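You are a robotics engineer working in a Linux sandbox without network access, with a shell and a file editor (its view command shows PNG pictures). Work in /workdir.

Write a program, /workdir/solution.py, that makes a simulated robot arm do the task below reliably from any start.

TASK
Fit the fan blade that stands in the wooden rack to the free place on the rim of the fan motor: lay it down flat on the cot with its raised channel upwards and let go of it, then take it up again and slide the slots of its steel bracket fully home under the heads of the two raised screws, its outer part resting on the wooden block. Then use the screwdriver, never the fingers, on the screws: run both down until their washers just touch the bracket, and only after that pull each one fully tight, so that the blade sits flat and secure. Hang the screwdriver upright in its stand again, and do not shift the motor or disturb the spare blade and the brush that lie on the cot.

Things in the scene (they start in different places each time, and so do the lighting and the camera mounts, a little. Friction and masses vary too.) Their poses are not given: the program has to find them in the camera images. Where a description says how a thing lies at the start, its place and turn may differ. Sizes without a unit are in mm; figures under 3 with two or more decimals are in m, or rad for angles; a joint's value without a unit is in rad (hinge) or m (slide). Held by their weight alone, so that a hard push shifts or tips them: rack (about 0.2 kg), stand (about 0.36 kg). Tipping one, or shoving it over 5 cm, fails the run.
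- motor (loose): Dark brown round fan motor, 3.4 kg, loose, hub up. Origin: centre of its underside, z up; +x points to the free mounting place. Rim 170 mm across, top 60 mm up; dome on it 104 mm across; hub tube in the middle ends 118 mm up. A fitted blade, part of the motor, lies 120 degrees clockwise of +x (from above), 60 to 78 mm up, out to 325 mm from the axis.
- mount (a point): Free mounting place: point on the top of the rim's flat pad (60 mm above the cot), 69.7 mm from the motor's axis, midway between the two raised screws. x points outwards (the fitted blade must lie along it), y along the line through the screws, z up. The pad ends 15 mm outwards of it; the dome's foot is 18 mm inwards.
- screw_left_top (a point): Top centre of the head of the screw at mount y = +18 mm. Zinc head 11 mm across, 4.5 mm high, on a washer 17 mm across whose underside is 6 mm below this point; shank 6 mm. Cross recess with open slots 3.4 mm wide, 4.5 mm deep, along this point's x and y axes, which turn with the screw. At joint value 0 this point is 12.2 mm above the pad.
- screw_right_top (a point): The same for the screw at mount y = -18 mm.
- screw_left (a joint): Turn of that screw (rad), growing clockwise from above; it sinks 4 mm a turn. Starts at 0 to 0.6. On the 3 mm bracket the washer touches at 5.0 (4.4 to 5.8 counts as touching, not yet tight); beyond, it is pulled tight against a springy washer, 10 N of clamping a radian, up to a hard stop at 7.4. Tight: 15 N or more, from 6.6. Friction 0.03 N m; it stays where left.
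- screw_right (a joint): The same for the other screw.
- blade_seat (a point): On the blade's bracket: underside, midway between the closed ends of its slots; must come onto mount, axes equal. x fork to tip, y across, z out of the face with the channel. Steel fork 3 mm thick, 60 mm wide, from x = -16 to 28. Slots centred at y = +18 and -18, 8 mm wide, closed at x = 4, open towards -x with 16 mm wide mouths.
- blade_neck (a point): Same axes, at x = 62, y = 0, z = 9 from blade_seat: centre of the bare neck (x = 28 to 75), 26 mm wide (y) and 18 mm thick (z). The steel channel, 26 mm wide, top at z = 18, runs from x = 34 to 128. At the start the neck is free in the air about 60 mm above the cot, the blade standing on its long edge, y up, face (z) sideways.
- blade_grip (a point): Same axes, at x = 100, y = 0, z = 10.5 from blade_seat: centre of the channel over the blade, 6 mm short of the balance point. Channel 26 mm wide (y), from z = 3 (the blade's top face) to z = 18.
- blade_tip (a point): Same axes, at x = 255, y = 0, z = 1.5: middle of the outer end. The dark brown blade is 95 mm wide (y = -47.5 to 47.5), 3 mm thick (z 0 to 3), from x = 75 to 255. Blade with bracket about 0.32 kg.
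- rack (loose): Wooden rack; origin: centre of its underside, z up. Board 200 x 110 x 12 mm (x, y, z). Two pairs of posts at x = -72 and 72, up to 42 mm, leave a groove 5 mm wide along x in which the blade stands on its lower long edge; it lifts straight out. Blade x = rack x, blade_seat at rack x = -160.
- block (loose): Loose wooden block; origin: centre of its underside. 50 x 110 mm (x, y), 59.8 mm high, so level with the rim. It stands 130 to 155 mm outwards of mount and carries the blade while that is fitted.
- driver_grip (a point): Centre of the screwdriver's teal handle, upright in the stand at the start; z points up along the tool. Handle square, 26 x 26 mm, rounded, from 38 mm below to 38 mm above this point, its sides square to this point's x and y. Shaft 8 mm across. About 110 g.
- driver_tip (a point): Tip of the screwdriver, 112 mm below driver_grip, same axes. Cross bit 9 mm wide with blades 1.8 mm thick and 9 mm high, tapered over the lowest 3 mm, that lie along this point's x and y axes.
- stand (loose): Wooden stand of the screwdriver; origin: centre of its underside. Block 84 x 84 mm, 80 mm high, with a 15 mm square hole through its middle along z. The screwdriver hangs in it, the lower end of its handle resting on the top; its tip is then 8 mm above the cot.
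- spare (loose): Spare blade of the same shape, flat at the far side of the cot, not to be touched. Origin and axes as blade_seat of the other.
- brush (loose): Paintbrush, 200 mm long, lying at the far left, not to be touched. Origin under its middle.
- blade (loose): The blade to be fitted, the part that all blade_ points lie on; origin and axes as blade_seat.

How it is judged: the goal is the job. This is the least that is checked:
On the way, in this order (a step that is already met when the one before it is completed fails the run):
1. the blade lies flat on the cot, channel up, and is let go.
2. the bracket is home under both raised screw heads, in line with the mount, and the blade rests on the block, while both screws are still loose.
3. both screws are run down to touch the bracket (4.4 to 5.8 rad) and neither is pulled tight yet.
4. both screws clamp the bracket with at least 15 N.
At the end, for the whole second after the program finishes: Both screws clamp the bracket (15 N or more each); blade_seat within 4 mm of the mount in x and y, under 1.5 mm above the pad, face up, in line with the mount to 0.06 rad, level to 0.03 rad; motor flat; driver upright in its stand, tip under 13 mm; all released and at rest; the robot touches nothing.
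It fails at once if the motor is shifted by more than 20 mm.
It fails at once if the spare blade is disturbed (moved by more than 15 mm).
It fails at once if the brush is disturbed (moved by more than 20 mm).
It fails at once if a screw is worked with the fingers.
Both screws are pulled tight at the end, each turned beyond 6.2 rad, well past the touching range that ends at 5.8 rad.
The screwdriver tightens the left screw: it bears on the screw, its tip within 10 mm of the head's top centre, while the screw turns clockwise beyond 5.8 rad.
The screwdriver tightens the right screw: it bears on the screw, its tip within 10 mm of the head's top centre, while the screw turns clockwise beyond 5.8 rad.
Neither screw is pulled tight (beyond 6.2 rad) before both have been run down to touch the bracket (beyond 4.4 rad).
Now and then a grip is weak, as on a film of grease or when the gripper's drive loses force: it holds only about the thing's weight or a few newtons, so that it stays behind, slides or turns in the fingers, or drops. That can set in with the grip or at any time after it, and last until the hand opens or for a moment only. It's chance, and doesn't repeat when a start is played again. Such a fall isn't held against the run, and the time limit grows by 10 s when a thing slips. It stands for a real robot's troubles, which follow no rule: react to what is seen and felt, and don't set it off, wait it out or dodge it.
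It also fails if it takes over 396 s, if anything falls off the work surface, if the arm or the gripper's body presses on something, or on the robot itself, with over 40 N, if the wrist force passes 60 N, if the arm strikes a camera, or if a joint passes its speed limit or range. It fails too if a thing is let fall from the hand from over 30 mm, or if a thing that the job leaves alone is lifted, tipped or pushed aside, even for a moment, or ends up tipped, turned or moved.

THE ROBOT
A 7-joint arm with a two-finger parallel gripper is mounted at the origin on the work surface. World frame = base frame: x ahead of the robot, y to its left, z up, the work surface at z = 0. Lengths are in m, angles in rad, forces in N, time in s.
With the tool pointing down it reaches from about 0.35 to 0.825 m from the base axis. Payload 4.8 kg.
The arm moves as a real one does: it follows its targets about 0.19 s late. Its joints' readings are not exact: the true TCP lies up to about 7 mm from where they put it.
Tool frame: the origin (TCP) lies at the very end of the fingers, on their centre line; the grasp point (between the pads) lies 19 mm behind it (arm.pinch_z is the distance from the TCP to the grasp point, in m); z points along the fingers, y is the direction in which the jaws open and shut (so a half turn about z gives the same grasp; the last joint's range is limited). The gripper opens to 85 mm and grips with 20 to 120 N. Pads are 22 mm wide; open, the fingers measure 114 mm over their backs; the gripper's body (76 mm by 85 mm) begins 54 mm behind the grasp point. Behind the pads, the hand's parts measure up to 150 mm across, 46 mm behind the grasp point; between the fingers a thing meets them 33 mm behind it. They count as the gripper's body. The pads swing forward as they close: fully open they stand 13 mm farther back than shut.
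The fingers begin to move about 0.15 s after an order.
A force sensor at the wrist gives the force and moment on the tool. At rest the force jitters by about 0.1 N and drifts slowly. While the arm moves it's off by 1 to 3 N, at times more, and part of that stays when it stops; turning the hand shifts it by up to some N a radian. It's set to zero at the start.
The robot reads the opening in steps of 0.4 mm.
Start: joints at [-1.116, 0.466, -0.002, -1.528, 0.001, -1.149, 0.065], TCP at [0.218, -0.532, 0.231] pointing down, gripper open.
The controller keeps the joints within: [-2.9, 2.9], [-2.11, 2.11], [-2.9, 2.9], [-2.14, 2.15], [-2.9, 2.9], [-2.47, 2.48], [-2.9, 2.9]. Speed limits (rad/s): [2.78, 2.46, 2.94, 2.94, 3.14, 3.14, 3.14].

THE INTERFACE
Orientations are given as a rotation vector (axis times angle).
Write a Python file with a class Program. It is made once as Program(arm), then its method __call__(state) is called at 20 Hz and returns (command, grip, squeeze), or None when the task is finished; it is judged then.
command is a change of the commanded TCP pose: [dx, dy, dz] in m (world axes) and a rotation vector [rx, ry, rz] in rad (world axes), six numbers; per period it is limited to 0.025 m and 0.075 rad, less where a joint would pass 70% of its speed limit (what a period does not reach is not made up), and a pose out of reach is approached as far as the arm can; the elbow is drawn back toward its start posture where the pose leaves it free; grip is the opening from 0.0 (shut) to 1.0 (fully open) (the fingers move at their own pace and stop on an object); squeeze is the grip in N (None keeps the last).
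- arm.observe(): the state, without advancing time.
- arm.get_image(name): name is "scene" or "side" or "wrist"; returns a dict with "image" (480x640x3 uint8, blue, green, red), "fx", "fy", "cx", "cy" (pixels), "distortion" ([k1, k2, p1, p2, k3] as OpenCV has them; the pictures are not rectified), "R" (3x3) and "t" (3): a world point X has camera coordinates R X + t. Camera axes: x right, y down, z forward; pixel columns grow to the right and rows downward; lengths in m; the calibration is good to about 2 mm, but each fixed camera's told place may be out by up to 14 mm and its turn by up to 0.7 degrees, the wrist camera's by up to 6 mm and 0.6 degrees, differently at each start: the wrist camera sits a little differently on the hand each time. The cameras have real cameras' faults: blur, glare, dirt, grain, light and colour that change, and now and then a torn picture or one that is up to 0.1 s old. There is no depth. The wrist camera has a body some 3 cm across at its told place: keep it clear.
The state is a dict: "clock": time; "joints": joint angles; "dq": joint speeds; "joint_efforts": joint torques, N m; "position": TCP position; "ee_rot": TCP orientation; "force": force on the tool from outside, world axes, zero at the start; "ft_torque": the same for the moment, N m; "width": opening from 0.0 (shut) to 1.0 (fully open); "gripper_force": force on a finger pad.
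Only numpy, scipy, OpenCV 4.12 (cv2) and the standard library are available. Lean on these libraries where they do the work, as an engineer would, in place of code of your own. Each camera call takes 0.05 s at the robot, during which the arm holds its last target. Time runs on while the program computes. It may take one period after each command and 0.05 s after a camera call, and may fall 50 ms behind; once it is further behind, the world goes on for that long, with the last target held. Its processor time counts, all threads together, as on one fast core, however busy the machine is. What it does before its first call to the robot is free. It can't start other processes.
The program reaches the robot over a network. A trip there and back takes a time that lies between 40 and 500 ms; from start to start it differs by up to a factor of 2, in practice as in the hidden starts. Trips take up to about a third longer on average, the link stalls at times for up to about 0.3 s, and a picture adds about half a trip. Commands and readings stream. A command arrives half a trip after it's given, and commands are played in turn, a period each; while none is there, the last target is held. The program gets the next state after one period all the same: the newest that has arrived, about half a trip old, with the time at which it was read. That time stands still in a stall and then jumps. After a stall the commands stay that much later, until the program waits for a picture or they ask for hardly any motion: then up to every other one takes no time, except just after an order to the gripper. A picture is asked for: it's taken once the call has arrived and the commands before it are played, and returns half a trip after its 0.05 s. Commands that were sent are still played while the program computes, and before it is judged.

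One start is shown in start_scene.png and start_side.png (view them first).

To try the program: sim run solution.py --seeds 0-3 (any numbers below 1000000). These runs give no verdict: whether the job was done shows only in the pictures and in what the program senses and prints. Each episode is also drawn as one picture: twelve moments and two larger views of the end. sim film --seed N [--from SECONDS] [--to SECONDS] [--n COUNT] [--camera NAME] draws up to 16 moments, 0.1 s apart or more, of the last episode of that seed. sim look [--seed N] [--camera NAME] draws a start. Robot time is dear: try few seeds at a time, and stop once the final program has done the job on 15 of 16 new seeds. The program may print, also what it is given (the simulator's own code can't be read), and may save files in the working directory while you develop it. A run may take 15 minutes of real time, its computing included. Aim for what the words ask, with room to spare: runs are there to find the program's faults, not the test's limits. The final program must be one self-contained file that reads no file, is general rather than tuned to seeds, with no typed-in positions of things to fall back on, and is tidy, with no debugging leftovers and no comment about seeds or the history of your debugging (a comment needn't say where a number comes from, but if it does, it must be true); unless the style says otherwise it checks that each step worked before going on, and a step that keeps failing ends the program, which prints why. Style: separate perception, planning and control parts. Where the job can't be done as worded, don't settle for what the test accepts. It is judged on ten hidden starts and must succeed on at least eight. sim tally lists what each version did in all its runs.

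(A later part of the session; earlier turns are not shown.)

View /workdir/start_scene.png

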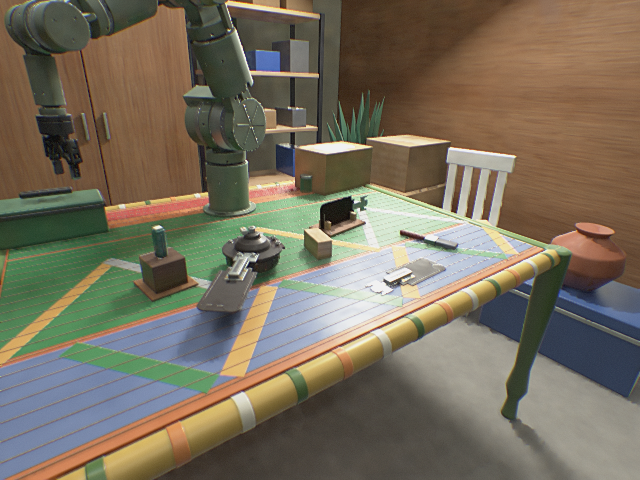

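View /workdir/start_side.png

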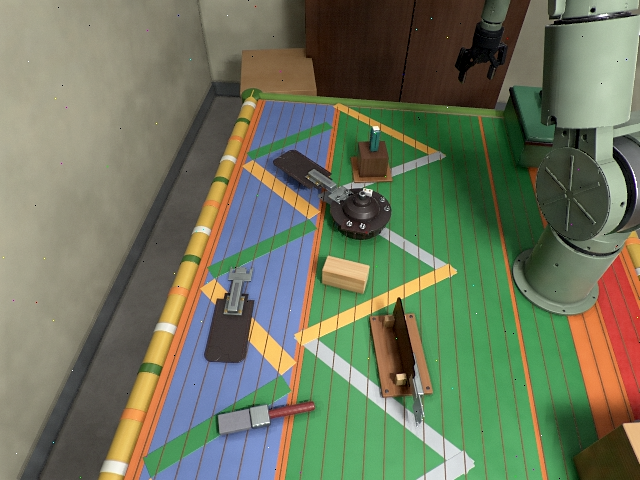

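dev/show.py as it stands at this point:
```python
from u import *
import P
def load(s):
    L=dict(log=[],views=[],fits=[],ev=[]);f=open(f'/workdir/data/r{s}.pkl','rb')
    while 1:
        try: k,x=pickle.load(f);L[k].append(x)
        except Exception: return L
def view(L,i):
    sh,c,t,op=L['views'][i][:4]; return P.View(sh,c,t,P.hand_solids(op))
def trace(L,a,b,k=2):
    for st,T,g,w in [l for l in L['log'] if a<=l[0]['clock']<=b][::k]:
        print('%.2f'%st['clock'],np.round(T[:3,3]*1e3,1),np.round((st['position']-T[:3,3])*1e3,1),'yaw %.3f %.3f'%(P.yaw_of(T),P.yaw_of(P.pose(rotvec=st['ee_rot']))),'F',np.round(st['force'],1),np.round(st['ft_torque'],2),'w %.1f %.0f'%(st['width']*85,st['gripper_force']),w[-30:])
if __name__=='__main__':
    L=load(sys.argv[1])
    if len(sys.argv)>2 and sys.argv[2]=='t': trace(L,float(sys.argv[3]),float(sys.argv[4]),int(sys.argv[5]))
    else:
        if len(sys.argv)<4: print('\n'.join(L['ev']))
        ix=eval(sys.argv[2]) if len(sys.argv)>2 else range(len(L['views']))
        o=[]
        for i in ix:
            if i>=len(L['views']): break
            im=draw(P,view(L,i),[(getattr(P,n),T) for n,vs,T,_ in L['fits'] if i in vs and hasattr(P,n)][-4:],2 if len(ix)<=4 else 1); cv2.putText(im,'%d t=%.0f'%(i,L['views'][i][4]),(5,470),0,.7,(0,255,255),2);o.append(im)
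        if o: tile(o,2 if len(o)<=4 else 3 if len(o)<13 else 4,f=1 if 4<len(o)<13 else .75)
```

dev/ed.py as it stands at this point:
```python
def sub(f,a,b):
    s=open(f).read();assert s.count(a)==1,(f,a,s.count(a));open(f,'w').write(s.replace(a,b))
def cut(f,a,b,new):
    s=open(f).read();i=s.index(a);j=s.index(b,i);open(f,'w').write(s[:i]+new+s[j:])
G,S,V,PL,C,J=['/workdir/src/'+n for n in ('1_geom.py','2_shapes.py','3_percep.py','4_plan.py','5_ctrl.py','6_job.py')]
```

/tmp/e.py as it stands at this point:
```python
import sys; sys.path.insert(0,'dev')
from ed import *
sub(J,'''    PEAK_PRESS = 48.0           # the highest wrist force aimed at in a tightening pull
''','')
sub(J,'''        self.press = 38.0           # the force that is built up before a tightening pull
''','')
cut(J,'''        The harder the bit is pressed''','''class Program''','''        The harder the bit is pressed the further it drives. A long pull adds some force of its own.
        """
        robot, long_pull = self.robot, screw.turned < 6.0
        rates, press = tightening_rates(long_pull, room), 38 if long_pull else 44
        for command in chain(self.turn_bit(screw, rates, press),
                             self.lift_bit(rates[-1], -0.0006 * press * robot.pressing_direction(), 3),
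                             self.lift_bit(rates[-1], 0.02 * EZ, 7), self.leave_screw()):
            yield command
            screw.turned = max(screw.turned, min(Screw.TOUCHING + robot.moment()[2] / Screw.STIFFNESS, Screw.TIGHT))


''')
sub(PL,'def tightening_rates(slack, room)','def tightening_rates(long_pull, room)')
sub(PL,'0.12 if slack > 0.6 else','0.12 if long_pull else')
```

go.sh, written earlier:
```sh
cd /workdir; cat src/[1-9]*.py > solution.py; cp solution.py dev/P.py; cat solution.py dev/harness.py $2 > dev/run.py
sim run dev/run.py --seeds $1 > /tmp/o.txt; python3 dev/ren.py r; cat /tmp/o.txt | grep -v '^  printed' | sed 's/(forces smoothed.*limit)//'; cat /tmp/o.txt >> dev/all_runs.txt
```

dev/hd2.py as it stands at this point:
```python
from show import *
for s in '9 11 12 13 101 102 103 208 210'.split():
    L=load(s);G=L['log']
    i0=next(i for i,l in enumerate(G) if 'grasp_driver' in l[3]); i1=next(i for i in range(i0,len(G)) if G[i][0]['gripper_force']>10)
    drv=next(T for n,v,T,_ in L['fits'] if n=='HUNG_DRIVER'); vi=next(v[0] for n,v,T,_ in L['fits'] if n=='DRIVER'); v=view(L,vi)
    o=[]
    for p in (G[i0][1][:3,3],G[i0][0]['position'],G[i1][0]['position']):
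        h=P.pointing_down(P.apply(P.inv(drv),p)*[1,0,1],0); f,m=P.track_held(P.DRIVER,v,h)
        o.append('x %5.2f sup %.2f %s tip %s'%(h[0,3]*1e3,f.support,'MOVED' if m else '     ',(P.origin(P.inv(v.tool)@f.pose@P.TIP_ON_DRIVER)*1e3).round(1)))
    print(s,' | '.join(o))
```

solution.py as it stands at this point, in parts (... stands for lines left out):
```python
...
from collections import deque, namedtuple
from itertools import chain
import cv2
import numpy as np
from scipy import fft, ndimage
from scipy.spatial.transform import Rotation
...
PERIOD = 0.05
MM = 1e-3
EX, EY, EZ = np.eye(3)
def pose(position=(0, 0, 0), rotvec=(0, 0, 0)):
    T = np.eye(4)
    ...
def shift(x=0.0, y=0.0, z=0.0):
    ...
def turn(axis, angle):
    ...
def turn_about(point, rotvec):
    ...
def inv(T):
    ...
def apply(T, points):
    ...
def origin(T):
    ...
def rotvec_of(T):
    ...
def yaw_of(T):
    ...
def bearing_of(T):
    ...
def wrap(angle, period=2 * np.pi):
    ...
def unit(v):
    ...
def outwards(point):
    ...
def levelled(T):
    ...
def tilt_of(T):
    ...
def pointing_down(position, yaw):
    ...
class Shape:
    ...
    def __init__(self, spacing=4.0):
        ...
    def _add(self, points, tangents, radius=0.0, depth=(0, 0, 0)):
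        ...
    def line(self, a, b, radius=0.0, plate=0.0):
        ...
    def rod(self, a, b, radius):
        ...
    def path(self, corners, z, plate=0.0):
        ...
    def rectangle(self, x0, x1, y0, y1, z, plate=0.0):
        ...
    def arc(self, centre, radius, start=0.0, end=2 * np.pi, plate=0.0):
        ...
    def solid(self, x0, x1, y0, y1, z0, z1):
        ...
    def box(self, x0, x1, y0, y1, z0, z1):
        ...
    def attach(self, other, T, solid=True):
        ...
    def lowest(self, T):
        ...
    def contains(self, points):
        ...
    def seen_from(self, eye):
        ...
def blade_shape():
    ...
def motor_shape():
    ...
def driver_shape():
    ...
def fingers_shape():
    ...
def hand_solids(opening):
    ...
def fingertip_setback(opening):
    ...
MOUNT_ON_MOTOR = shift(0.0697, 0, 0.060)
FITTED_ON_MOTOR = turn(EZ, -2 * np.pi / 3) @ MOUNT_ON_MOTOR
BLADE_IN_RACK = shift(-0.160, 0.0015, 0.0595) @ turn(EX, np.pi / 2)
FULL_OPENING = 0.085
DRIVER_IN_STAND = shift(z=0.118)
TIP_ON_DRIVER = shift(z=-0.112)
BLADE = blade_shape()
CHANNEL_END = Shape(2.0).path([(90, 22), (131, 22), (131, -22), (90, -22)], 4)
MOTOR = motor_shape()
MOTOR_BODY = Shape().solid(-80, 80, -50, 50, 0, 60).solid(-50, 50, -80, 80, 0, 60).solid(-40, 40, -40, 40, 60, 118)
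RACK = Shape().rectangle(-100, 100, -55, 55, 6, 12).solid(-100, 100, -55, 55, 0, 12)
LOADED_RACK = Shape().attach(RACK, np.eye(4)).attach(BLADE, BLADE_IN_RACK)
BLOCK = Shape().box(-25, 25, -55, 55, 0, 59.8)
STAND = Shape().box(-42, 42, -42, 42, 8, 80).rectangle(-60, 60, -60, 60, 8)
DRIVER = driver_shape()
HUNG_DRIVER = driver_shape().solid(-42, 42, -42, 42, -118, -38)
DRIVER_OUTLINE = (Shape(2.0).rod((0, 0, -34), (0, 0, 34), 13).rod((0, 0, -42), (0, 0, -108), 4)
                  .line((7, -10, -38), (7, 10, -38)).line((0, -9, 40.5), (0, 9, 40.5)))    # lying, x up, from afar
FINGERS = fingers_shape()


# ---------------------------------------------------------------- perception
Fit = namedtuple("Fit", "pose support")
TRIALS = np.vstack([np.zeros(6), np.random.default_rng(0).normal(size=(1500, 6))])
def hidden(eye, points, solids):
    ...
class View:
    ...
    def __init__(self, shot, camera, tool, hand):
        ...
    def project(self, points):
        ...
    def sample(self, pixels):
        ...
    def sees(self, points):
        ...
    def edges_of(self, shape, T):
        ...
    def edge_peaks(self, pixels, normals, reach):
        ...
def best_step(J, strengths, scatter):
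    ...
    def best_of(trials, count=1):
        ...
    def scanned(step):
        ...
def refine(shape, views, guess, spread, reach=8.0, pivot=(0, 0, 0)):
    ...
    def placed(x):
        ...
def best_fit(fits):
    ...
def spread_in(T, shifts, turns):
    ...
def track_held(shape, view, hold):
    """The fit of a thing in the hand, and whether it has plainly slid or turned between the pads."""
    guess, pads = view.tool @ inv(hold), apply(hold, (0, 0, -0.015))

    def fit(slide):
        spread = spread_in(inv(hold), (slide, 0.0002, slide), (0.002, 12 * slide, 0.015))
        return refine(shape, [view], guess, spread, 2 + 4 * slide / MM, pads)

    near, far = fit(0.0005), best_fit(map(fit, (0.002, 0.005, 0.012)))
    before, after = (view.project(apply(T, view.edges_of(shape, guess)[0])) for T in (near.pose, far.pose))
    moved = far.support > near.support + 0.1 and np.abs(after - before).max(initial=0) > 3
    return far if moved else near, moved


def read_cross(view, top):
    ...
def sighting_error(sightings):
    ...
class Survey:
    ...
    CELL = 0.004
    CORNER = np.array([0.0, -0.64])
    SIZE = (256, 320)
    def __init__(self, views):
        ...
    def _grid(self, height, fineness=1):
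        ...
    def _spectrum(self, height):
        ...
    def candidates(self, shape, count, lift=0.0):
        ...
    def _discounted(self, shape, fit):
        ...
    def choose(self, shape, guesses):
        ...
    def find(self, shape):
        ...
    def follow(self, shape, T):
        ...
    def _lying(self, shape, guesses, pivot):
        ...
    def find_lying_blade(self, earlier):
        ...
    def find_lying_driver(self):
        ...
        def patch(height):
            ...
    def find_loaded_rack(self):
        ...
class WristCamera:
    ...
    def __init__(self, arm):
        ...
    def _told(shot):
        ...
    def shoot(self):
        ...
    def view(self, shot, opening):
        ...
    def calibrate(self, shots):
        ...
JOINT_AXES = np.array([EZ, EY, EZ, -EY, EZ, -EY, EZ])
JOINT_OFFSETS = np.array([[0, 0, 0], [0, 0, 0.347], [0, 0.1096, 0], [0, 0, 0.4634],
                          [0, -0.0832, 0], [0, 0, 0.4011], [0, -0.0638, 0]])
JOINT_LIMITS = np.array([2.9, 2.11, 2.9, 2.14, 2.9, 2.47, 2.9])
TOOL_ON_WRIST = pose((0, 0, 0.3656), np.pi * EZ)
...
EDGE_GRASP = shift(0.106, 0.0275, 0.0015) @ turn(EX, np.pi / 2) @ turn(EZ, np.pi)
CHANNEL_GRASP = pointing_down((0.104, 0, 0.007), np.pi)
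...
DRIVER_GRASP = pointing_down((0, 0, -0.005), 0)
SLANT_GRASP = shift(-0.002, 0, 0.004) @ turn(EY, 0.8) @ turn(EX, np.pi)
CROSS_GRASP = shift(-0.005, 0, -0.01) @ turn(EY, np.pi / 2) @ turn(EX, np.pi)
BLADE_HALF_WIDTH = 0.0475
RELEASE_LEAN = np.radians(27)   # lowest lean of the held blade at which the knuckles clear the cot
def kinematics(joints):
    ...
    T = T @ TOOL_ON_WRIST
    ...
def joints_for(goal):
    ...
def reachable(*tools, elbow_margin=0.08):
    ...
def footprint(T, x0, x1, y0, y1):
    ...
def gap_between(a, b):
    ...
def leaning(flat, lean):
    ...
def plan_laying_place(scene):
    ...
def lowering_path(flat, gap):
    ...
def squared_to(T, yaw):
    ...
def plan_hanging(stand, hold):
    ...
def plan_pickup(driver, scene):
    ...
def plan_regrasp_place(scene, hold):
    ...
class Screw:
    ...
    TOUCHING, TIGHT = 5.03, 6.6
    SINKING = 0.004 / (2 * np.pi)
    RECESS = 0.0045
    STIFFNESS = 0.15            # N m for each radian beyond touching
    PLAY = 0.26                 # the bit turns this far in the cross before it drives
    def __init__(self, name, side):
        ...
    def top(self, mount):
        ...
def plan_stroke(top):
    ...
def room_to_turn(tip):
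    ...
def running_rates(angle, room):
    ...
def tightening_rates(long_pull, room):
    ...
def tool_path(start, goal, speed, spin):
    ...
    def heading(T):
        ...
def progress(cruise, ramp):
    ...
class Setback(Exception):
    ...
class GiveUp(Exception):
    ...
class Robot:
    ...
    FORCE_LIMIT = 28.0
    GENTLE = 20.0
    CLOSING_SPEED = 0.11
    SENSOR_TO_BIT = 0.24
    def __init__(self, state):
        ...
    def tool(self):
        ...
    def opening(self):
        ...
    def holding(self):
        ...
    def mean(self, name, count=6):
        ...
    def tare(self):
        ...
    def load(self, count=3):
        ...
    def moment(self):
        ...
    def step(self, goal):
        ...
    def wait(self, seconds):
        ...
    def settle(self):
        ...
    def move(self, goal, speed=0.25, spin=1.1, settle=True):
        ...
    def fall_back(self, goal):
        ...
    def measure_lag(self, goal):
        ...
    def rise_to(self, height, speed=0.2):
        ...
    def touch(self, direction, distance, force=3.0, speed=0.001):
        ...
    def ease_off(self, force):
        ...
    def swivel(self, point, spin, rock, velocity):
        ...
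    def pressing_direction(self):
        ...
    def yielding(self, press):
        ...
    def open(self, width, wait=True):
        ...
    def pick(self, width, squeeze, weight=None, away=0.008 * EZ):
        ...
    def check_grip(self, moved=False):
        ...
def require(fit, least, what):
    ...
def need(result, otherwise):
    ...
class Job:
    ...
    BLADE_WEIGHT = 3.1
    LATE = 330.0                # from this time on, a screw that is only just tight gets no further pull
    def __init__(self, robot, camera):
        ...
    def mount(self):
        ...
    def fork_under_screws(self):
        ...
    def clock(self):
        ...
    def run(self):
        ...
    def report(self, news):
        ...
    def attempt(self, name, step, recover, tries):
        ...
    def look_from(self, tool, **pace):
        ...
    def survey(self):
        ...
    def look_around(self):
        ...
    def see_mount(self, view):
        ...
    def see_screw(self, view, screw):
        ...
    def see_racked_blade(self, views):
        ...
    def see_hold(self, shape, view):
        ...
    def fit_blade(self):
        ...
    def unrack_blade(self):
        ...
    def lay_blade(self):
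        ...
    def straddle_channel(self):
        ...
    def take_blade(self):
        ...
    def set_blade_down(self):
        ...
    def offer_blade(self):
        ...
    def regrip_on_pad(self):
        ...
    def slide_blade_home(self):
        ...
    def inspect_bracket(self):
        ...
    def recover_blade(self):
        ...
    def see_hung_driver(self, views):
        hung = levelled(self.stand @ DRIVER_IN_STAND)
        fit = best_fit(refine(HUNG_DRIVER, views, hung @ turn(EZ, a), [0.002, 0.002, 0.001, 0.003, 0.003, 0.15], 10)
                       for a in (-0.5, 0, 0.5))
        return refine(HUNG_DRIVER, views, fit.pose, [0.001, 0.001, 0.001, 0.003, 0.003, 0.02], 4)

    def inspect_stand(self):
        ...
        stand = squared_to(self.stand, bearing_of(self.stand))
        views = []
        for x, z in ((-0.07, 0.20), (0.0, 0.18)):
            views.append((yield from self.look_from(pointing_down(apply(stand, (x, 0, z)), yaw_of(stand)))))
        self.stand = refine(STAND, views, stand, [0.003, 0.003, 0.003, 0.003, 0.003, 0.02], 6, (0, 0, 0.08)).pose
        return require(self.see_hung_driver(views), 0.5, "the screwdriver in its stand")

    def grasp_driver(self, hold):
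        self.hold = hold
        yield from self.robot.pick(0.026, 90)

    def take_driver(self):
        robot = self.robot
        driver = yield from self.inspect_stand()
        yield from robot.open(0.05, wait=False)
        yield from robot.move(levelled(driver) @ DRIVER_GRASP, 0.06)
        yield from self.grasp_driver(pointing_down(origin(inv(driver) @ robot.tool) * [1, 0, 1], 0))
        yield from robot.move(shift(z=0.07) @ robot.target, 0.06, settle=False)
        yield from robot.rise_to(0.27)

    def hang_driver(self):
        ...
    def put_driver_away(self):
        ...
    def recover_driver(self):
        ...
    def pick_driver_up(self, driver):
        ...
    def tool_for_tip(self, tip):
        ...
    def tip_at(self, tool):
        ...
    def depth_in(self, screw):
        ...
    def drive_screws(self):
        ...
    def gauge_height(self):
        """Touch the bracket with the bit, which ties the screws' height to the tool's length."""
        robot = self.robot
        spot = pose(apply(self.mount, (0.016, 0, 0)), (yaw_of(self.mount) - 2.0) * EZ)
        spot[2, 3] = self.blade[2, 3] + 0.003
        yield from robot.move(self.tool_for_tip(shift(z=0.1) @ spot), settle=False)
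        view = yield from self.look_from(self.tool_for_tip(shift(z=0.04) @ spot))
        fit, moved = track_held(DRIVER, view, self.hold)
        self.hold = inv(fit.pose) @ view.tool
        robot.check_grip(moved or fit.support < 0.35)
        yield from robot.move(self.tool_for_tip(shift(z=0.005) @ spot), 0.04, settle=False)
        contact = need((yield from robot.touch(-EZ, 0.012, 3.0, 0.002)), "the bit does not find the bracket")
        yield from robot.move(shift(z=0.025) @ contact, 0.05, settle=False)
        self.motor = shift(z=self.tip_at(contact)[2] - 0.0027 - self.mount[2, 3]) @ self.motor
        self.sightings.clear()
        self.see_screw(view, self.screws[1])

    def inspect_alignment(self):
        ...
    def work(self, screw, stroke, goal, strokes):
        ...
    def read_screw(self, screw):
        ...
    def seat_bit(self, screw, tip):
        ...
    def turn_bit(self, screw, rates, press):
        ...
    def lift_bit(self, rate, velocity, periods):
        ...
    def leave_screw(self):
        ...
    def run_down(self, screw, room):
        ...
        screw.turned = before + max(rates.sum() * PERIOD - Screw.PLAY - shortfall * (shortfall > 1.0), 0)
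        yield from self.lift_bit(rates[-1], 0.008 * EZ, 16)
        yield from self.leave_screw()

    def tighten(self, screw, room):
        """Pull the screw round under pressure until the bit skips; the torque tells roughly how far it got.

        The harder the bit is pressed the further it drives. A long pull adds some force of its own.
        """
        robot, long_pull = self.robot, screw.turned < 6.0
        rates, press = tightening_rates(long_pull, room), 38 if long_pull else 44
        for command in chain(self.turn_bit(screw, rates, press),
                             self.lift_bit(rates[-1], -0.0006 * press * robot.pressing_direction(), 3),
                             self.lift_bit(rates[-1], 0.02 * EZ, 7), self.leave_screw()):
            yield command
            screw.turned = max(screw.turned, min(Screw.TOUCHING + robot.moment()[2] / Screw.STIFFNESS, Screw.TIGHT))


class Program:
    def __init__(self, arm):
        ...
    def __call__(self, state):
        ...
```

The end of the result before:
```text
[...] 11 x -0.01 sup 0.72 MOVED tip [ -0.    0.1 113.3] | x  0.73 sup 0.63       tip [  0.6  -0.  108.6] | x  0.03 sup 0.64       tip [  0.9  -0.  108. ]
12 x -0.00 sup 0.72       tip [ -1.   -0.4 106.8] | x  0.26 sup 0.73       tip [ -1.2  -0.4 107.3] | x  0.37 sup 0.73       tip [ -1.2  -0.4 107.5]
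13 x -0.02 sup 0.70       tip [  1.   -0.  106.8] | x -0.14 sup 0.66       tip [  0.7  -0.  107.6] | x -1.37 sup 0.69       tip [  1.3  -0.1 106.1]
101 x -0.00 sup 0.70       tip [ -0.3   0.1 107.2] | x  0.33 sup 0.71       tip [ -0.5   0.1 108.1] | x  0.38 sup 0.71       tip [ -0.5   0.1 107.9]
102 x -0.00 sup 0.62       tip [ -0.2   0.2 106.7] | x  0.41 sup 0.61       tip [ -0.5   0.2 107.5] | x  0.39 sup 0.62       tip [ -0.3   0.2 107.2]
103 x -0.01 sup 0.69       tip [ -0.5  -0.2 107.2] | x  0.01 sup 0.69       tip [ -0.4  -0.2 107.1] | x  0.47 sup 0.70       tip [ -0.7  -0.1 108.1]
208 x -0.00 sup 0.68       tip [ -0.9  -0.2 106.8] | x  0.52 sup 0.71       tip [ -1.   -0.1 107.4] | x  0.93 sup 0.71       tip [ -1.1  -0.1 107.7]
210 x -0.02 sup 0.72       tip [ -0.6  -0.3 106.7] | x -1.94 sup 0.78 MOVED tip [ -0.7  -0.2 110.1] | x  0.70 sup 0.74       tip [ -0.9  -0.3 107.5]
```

```bash
cd /workdir/dev; cat > hd3.py <<'E'
from show import *
from P import *
def gap(view,hold,shape=DRIVER):
    guess, pads = view.tool @ inv(hold), apply(hold, (0, 0, -0.015))
    def fit(slide):
        spread = spread_in(inv(hold), (slide, 0.0002, slide), (0.002, 12 * slide, 0.015))
        return refine(shape, [view], guess, spread, 2 + 4 * slide / MM, pads)
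    near, far = fit(0.0005), best_fit(map(fit, (0.002, 0.005, 0.012)))
    before, after = (view.project(apply(T, view.edges_of(shape, guess)[0])) for T in (near.pose, far.pose))
    return '%.2f/%.0f'%(far.support-near.support,np.abs(after - before).max(initial=0))
import show
for s in '9 11 12 13 101 102 103 208 210'.split():
    L=load(s);G=L['log']
    i0=next(i for i,l in enumerate(G) if 'grasp_driver' in l[3])
    drv=next(T for n,v,T,_ in L['fits'] if n=='HUNG_DRIVER'); vs=[v[0] for n,v,T,_ in L['fits'] if n=='DRIVER']; v=show.view(L,vs[0])
    o=[]
    for dx in (-.002,.002,0):
        h=pointing_down(apply(inv(drv),G[i0][0]['position'])*[0,0,1]+(dx,0,0),0)
        h=inv(refine(DRIVER,[v],v.tool@inv(h),[.0015,.0002,.0002,.002,.004,.015],10).pose)@v.tool
        f,m=track_held(DRIVER,v,h);g=gap(v,h);h=inv(f.pose)@v.tool
        o.append('sup %.2f %s tip %s'%(f.support,g,(origin(inv(h)@TIP_ON_DRIVER)*1e3).round(1)))
    print(s,' | '.join(o))
    if s!='210': print('    later',' '.join(gap(show.view(L,i),h) for i in vs[1:12]))
    print('    slid ',' '.join(gap(v,d@h) for d in (shift(z=.002),shift(z=-.002),shift(z=.004),shift(z=-.004),turn(EY,.02),turn(EY,-.02),turn(EY,.05))))
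E
python3 hd3.py
```

```text
9 sup 0.68 0.01/1 tip [ -0.7  -0.4 107.4] | sup 0.69 0.01/1 tip [ -0.7  -0.4 107.5] | sup 0.69 0.01/1 tip [ -0.7  -0.4 107.4]
    later 0.01/1 0.01/1 0.02/1 0.03/1 0.00/0 0.05/1 0.02/1 0.02/1 0.04/1 0.05/1 0.01/1
    slid  0.06/2 0.03/2 0.08/5 0.21/7 0.04/1 0.09/3 0.08/6
11 sup 0.68 0.06/4 tip [  0.9  -0.  108.1] | sup 0.69 0.06/4 tip [  0.9  -0.  108.1] | sup 0.68 0.06/4 tip [  0.9  -0.  108.1]
    later 0.09/2 0.11/2 0.12/2 0.06/1 0.10/2 0.10/2 0.09/2 0.11/2 0.10/2 0.12/2 0.01/1
    slid  0.07/2 0.11/6 0.13/2 0.09/7 0.10/5 0.09/3 0.11/9
12 sup 0.78 0.01/0 tip [ -1.3  -0.6 107.6] | sup 0.77 0.01/0 tip [ -1.3  -0.6 107.6] | sup 0.78 0.01/0 tip [ -1.3  -0.6 107.6]
    later 0.00/0 0.00/0 0.00/0 0.00/0 0.01/0 0.01/0 0.00/0 0.00/0 0.01/0 0.00/0 0.02/0
    slid  0.04/1 0.03/1 0.14/5 0.28/6 0.06/1 0.09/1 0.16/6
13 sup 0.68 0.09/2 tip [  0.5  -0.  107.7] | sup 0.69 0.07/1 tip [  0.8  -0.  107.6] | sup 0.68 0.08/2 tip [  0.8  -0.  107.6]
    later 0.01/1 0.02/1 0.02/1 0.02/1 0.03/1 0.02/0 0.03/1 0.03/1 0.03/0 0.03/1 0.03/1
    slid  0.08/5 0.03/1 0.09/6 0.30/6 0.02/0 0.07/5 0.09/5
101 sup 0.73 0.07/2 tip [ -0.7   0.2 108.1] | sup 0.73 0.07/2 tip [ -0.8   0.2 108.2] | sup 0.73 0.07/2 tip [ -0.7   0.2 108.2]
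    later 0.01/0 0.02/0 0.01/1 0.05/1 0.01/1 0.02/1 0.01/1 0.01/0 0.01/1 0.02/1 0.01/1
    slid  0.05/1 0.11/3 0.07/4 0.21/7 0.12/2 0.14/2 0.18/6
102 sup 0.66 0.08/2 tip [ -0.4   0.4 107.6] | sup 0.68 0.07/1 tip [ -0.3   0.4 107.7] | sup 0.67 0.07/1 tip [ -0.3   0.4 107.7]
    later 0.01/1 0.00/0 0.00/0 0.01/1 0.00/0 0.00/0 0.01/0 0.01/1 0.00/0 0.01/0 0.01/0
    slid  0.07/2 0.08/2 0.11/4 0.19/5 0.08/1 0.14/3 0.17/5
103 sup 0.71 0.01/1 tip [ -0.5  -0.2 106.9] | sup 0.70 0.02/1 tip [ -0.5  -0.2 107. ] | sup 0.71 0.01/1 tip [ -0.5  -0.2 106.9]
    later 0.06/1 0.04/1 0.07/2 0.07/1 0.04/1 0.07/2 0.06/2 0.05/1 0.07/2 0.06/2 0.04/1
    slid  0.01/0 0.06/2 0.08/4 0.05/5 0.12/2 0.03/2 0.16/6
208 sup 0.72 0.07/2 tip [ -1.   -0.2 107.6] | sup 0.73 0.07/2 tip [ -1.   -0.2 107.7] | sup 0.73 0.07/2 tip [ -1.   -0.2 107.6]
    later 0.00/0 0.01/0 0.01/1 0.01/0 0.00/0 0.03/1 -0.00/0 0.00/1 0.00/1 0.04/1 0.11/2
    slid  0.06/1 0.09/3 0.12/4 0.17/9 0.10/2 0.14/2 0.14/6
210 sup 0.76 0.05/1 tip [ -0.6  -0.5 106.6] | sup 0.76 0.05/1 tip [ -0.6  -0.5 106.6] | sup 0.76 0.05/1 tip [ -0.6  -0.5 106.6]
    slid  0.03/1 0.14/3 0.10/4 0.13/6 0.09/1 0.11/2 0.15/7
```

```bash
cd /workdir && cat > /tmp/e.py <<'E'
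import sys; sys.path.insert(0,'dev')
from ed import *
sub(J,'robot.tool) * [1, 0, 1], 0))','robot.tool) * EZ, 0))')
sub(J,'''        fit, moved = track_held(DRIVER, view, self.hold)
        self.hold''','''        # The arm sways as it grasps, so the handle's place across the pads is less sure than its height.
        fit = refine(DRIVER, [view], view.tool @ inv(self.hold), [0.0015, 0.0002, 0.0002, 0.002, 0.004, 0.015], 10)
        fit, moved = track_held(DRIVER, view, inv(fit.pose) @ view.tool)
        self.hold''')
sub(V,'.max(initial=0) > 3','.max(initial=0) > 4')
sub(J,'''        The harder the bit is pressed the further it drives. A long pull adds some force of its own.
''','''        The harder the bit is pressed the further it drives, but a long pull and a skip both add force.
        So the hardest pressure is kept for a short pull on a screw that is not yet surely tight.
''')
sub(J,'''        rates, press = tightening_rates(long_pull, room), 38 if long_pull else 44
''','''        rates = tightening_rates(long_pull, room)
        press = 38 if long_pull else 40 if screw.turned > Screw.TIGHT + 0.02 else 44
''')
E
python3 /tmp/e.py; cat src/[1-9]*.py > solution.py; cp solution.py dev/P.py; awk 'length>120' solution.py; sed -n '/    def drive_screws/,$p' solution.py | head -75; sim run solution.py --seeds 300-307 2>&1 | tee dev/final.txt | grep -v -E "printed:|drawn" | sed 's/(forces smoothed.*limit)//'
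```

```text
    def drive_screws(self):
        if not self.robot.holding:
            yield from self.take_driver()
        yield from self.gauge_height()
        for screw in self.screws:
            if not (yield from self.work(screw, self.run_down, Screw.TOUCHING - 0.2, 4)):
                raise Setback(f"the {screw.name} screw does not run down")
        yield from self.inspect_alignment()
        for screw in 3 * self.screws:
            margin = 0.07 if self.clock < self.LATE else 0.0
            yield from self.work(screw, self.tighten, Screw.TIGHT + margin, 1)
        yield from self.inspect_alignment()

    def gauge_height(self):
        """Touch the bracket with the bit, which ties the screws' height to the tool's length."""
        robot = self.robot
        spot = pose(apply(self.mount, (0.016, 0, 0)), (yaw_of(self.mount) - 2.0) * EZ)
        spot[2, 3] = self.blade[2, 3] + 0.003
        yield from robot.move(self.tool_for_tip(shift(z=0.1) @ spot), settle=False)
        view = yield from self.look_from(self.tool_for_tip(shift(z=0.04) @ spot))
        # The arm sways as it grasps, so the handle's place across the pads is less sure than its height.
        fit = refine(DRIVER, [view], view.tool @ inv(self.hold), [0.0015, 0.0002, 0.0002, 0.002, 0.004, 0.015], 10)
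        fit, moved = track_held(DRIVER, view, inv(fit.pose) @ view.tool)
        self.hold = inv(fit.pose) @ view.tool
        robot.check_grip(moved or fit.support < 0.35)
        yield from robot.move(self.tool_for_tip(shift(z=0.005) @ spot), 0.04, settle=False)
        contact = need((yield from robot.touch(-EZ, 0.012, 3.0, 0.002)), "the bit does not find the bracket")
        yield from robot.move(shift(z=0.025) @ contact, 0.05, settle=False)
        self.motor = shift(z=self.tip_at(contact)[2] - 0.0027 - self.mount[2, 3]) @ self.motor
        self.sightings.clear()
        self.see_screw(view, self.screws[1])

    def inspect_alignment(self):
        above = pose(apply(self.mount, (0, 0, 0.06)), (yaw_of(self.mount) - 1.5) * EZ)
        view = yield from self.look_from(self.tool_for_tip(above), spin=1.5)
        motor = refine(MOTOR, [view], self.motor, [0.002, 0.002, 0.001, 0.001, 0.001, 0.03], 12, (0.07, 0, 0.06))
        blade = refine(BLADE, [view], self.mount, [0.002, 0.002, 0.001, 0.003, 0.003, 0.03], 12)
        if min(motor.support, blade.support) < 0.45:
            return self.report("the blade's alignment could not be seen")
        self.motor = turn_about(origin(self.mount), yaw_of(motor.pose @ inv(self.motor)) * EZ) @ self.motor
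        error = inv(motor.pose @ MOUNT_ON_MOTOR) @ blade.pose
        offset, skew = np.hypot(*error[:2, 3]), abs(yaw_of(error))
        self.report(f"blade seated to {offset / MM:.1f} mm and {skew:.3f} rad")
        if skew > 0.07:
            raise GiveUp("the blade has swung out of line with the mount")

    def work(self, screw, stroke, goal, strokes):
        """Turn the screw, reading it before and after each stroke; returns whether it has reached the goal."""
        if screw.turned < goal:
            tip = yield from self.read_screw(screw)
            while strokes and screw.turned < goal:
                yield from self.seat_bit(screw, tip)
                yield from stroke(screw, room_to_turn(tip))
                tip, strokes = (yield from self.read_screw(screw)), strokes - 1
        return screw.turned >= goal

    def read_screw(self, screw):
        """The bit's pose for the next stroke, seen with the hand already so turned: the camera's errors cancel."""
        tip = plan_stroke(screw.top(self.mount))
        view = yield from self.look_from(self.tool_for_tip(shift(z=0.026) @ tip), spin=1.5)
        self.robot.check_grip(self.see_hold(DRIVER, view))
        top = self.see_screw(view, screw)
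        tip = squared_to(top, yaw_of(tip))
        return tip if abs(wrap(yaw_of(tip) - yaw_of(view.tool))) < 0.15 else plan_stroke(top)

    def seat_bit(self, screw, tip):
        """Lower the bit into the cross, steering by the arm's readings; feel about if it lands on top.

        The hand comes out of a slight lean and twist on the way, which sets the joints moving
        in the directions that the stroke will need.
        """
        robot = self.robot
        for dx, dy in ((0, 0), (1, 0), (-1, 0), (0, 1), (0, -1)):
            aim = shift(z=0.004) @ tip @ shift(1.2 * MM * dx, 1.2 * MM * dy)
            lean = turn_about(origin(aim), 0.2 * EZ - 0.03 * np.cross(EZ, outwards(origin(aim))))
seed 300: ran (280.21 s, 6.16 s of it while the program computed)
  peaks : {'wrist_N': 43.3, 'joint_speed': 0.46}
    198 s, blade seated to 1.7 mm and 0.008 rad, left screw at 5.06 rad, right screw at 5.07 rad
    247 s, blade seated to 1.8 mm and 0.010 rad, left screw at 6.74 rad, right screw at 6.77 rad
    278 s, done, screwdriver in its stand, left screw at 6.74 rad, right screw at 6.77 rad
seed 301: ran (282.62 s, 6.33 s of it while the program computed)
  peaks : {'wrist_N': 45.12, 'joint_speed': 0.46}
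    202 s, blade seated to 2.4 mm and 0.000 rad, left screw at 5.07 rad, right screw at 5.07 rad
    250 s, blade seated to 2.4 mm and 0.000 rad, left screw at 6.79 rad, right screw at 6.90 rad
    280 s, done, screwdriver in its stand, left screw at 6.79 rad, right screw at 6.90 rad
seed 302: ran (270.06 s, 6.06 s of it while the program computed)
  peaks : {'wrist_N': 48.32, 'joint_speed': 0.46}
    193 s, blade seated to 1.7 mm and 0.001 rad, left screw at 5.06 rad, right screw at 5.05 rad
    239 s, blade seated to 1.8 mm and 0.001 rad, left screw at 6.77 rad, right screw at 6.70 rad
    268 s, done, screwdriver in its stand, left screw at 6.77 rad, right screw at 6.70 rad
seed 303: ran (276.98 s, 5.62 s of it while the program computed)
  peaks : {'wrist_N': 44.38, 'joint_speed': 0.46}
    197 s, blade seated to 2.3 mm and 0.002 rad, left screw at 5.06 rad, right screw at 5.05 rad
    246 s, blade seated to 2.0 mm and 0.000 rad, left screw at 6.75 rad, right screw at 6.78 rad
    275 s, done, screwdriver in its stand, left screw at 6.75 rad, right screw at 6.78 rad
seed 304: ran (271.05 s, 6.12 s of it while the program computed)
  peaks : {'wrist_N': 39.56, 'joint_speed': 0.47}
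    192 s, blade seated to 1.8 mm and 0.001 rad, left screw at 5.03 rad, right screw at 5.04 rad
    243 s, blade seated to 1.6 mm and 0.000 rad, left screw at 6.70 rad, right screw at 6.67 rad
    269 s, done, screwdriver in its stand, left screw at 6.70 rad, right screw at 6.67 rad
seed 305: ran (275.05 s, 5.77 s of it while the program computed)
  peaks : {'wrist_N': 49.29, 'joint_speed': 0.46}
    195 s, blade seated to 0.7 mm and 0.004 rad, left screw at 5.05 rad, right screw at 5.04 rad
    242 s, blade seated to 1.0 mm and 0.003 rad, left screw at 6.78 rad, right screw at 6.90 rad
    273 s, done, screwdriver in its stand, left screw at 6.78 rad, right screw at 6.90 rad
seed 306: ran (295.32 s, 6.24 s of it while the program computed)
  peaks : {'wrist_N': 49.56, 'joint_speed': 0.46}
    196 s, blade seated to 2.4 mm and 0.003 rad, left screw at 5.05 rad, right screw at 5.05 rad
    264 s, blade seated to 2.6 mm and 0.003 rad, left screw at 6.75 rad, right screw at 6.75 rad
    293 s, done, screwdriver in its stand, left screw at 6.75 rad, right screw at 6.75 rad
seed 307: ran (249.49 s, 5.7 s of it while the program computed)
  peaks : {'wrist_N': 17.16, 'joint_speed': 0.46}
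    63 s, fitting the blade: the blade has turned in the fingers
    155 s, driving the screws: the left screw is not seen
    173 s, driving the screws: the left screw is not seen
    192 s, driving the screws: the left screw is not seen
    210 s, driving the screws: the left screw is not seen
    228 s, driving the screws: the left screw is not seen
    247 s, driving the screws: the left screw is not seen
    Stopped at 247 s: driving the screws failed 6 times
8 run
```

```bash
cd /workdir && cp solution.py dev/v27.py && sim film --seed 307 --from 48 --to 66 --n 16 --camera wrist && cat > dev/x11.py <<'E'
def _run(self):
    yield from self.attempt("finding the things", self.survey, self.robot.settle, 3)
    yield from self.attempt("fitting the blade", self.fit_blade, self.recover_blade, 5)
    yield from self.take_driver(); yield from self.gauge_height()
    for s in self.screws:
        try: yield from self.read_screw(s)
        except Setback as e: print(e)
Job.run=_run
E
bash dev/go.sh 307 dev/x11.py | tail; cd dev; python3 show.py 307 'range(0)' | cut -c1-170; python3 -c "
from show import *
print(len(load(307)['views']))" > /tmp/n; n=$(cat /tmp/n); python3 show.py 307 "[8,$n-3,$n-2,$n-1]" x
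```

View /workdir/pics/a.png

```text
picture: /workdir/pics/part_7_307.png
seed 307: ran (183.48 s, 6.98 s of it while the program computed)
  peaks : {'wrist_N': 17.78, 'joint_speed': 0.47}
    /workdir/data/tmp_198307981445.pkl
    62 s, fitting the blade: the blade has turned in the fingers
    96 s, fitting the blade: it slides in the fingers
    the left screw is not seen
    lag 0.75
seed 307 drawn, picture: /workdir/pics/film_89_307.png
1 run
13.3 choose MOTOR 0.56 [557.95 -84.86  -1.32] yaw 1.459 tilt 0.00
13.3 choose BLOCK 0.51 [590.74 120.4   -1.48] yaw -1.628 tilt 0.00
13.3 choose STAND 0.60 [ 510.84 -303.93   -1.42] yaw -0.194 tilt 0.00
13.3 choose LOADED_RACK 0.50 [393.88 238.45   1.7 ] yaw -1.383 tilt 0.00
22.2 unrack_blade fit LOADED_RACK v[3, 4] sup 0.60 d [-4.85 -1.71 -4.2 ] [ 1.69  0.66 -0.32] at [391.3  242.89  -2.51]
22.2 see_racked_blade fit BLADE v[3, 4] sup 0.65 d [-0.91  0.23  1.17] [50.42 -0.11 -0.3 ] at [361.35 400.93  57.39]
32.8 held BLADE v5 sup 0.72  [-0.16  0.08  1.74] [ 0.27 16.36 -1.15] tip [107.99 111.74  27.39]
39.7 touch (array([232.16, 430.5 ,  34.66]), np.float64(7.7))
48.3 straddle_channel fit BLADE v[6] sup 0.71 d [-0.34 -0.09  0.07] [0.02 0.68 8.9 ] at [203.74 533.35  -0.66]
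51.0 straddle_channel fit BLADE v[7] sup 0.69 d [1.06 0.46 0.52] [ 0.39  0.06 -2.1 ] at [204.39 532.39  -0.14]
61.9 see_mount fit MOTOR v[8] sup 0.77 d [-5.41  3.38 -0.94] [ 0.   -0.    2.46] at [553.99 -89.85  -2.27]
61.9 held BLADE v8 sup 0.71 MOVED [-1.07 -2.19 -3.77] [ 0.35 38.53 20.95] tip [109.39  -2.2  122.68]
61.9 offer_blade fit BLADE v[8] sup 0.71 d [ 0.   -0.03  0.03] [0.83 0.56 0.7 ] at [571.96  17.47 115.96]
69.1 held BLADE v9 sup 0.71  [-0.38 -0.15 -0.21] [ 0.46 -1.11  1.25] tip [109.71  -2.24 122.85]
83.6 touch (array([213.55, 428.4 ,  12.56]), np.float64(10.3))
87.5 straddle_channel fit BLADE v[10] sup 0.72 d [-1.13 -0.1  -0.71] [ 0.08  0.48 -1.2 ] at [193.75 532.25  -0.71]
90.2 straddle_channel fit BLADE v[11] sup 0.65 d [0.92 0.42 0.46] [ 0.23  0.   -0.55] at [194.33 531.43  -0.25]
104.1 choose RACK 0.71 [397.09 244.85  -3.44] yaw -1.366 tilt 0.00
104.1 find_lying_blade BLADE 0.70 [194.7  531.1    4.55] yaw -1.366 tilt 0.09
104.1 see_racked_blade fit BLADE v[12, 13] sup 0.25 d [ 0.77 -0.06 -4.06] [-93.97   0.74   0.05] at [369.9  401.75  56.22]
104.1 recover_blade fit CHANNEL_END v[12, 13] sup 0.78 d [ 0.15  0.41 -0.05] [-0.    0.02  0.05] at [195.13 531.04   4.53]
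110.1 straddle_channel fit BLADE v[14] sup 0.71 d [ 0.59 -2.67 -3.38] [-0.02  1.41  0.8 ] at [192.2  529.99  -0.23]
112.9 straddle_channel fit BLADE v[15] sup 0.68 d [0.9  0.43 0.09] [ 0.43  0.02 -0.81] at [192.8  529.2   -0.14]
124.3 see_mount fit MOTOR v[16] sup 0.74 d [-0.01  0.05 -0.39] [-0.   0.   0.5] at [553.94 -89.86  -2.66]
124.3 held BLADE v16 sup 0.63  [-1.27 -0.96  0.17] [0.14 3.83 8.42] tip [105.7   -0.95 118.82]
124.3 offer_blade fit BLADE v[16] sup 0.66 d [-1.52 -0.95  0.23] [0.7  6.69 6.12] at [566.44  12.2  118.99]
127.0 see_mount fit MOTOR v[17] sup 0.72 d [0.15 0.14 0.41] [ 0.01 -0.    1.42] at [553.82 -89.69  -2.26]
127.0 held BLADE v17 sup 0.67  [-0.09  0.04  0.49] [ 0.39  3.52 -0.18] tip [105.96  -0.88 118.98]
127.0 offer_blade fit BLADE v[17] sup 0.68 d [-0.12  0.01  0.83] [ 0.9  13.59  1.04] at [564.55   4.7   67.34]
134.4 touch (array([575.23, 110.26,  66.88]), np.float64(3.5))
139.7 touch None
143.2 touch (array([572.39,  83.97,  67.38]), np.float64(5.4))
146.7 see_mount fit MOTOR v[18] sup 0.62 d [ 0.05  1.1  -0.43] [-0.15 -0.02 -0.89] at [552.72 -89.52  -2.68]
146.7 inspect_bracket fit BLADE v[18] sup 0.61 d [ 0.02  1.07 -0.46] [ 0.31  0.26 -0.3 ] at [560.82 -20.95  59.92]
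146.7 cross v18 sup 0.97 [-0.08  0.2 ] dturn -0.16
146.7    SCREW left 0.14
146.7 cross v18 sup 0.98 [0.33 0.02] dturn 0.07
146.7    SCREW right 0.37
154.7 inspect_stand fit STAND v[19, 20] sup 0.70 d [-5.57 -1.48  1.82] [ 1.35 -1.74  0.73] at [ 505.09 -304.31    0.39]
154.7 see_hung_driver fit HUNG_DRIVER v[19, 20] sup 0.63 d [0.05 0.01 0.13] [ 1.19 -2.04  1.32] at [ 504.64 -304.23  118.96]
168.3 gauge_height fit DRIVER v[21] sup 0.63 d [-0.49  0.25 -0.02] [ 0.15 -0.53  8.88] at [562.    -4.15 215.79]
168.3 held DRIVER v21 sup 0.67  [-0.01  0.14 -0.08] [ 0.22 -0.93  3.34] tip [ -0.34  -0.43 106.95]
174.3 touch (array([562.3 ,  -4.74, 169.56]), np.float64(5.3))
175.3 cross v21 sup 0.96 [3.37 1.64] dturn -0.01
175.3    SCREW right 0.36
178.2 held DRIVER v22 sup 0.76  [ 0.09 -0.01 -0.18] [-0.21  0.57  0.75] tip [ -0.31  -0.4  107.14]
178.2 cross v22 sup 0.47 [ 2.47 -3.09] dturn -0.02
180.9 held DRIVER v23 sup 0.79  [ 0.06  0.01 -0.16] [ 0.11  0.82 -1.07] tip [ -0.37  -0.46 107.11]
180.9 cross v23 sup 0.80 [-1.46  4.43] dturn -0.03
180.9    SCREW right 0.33
```

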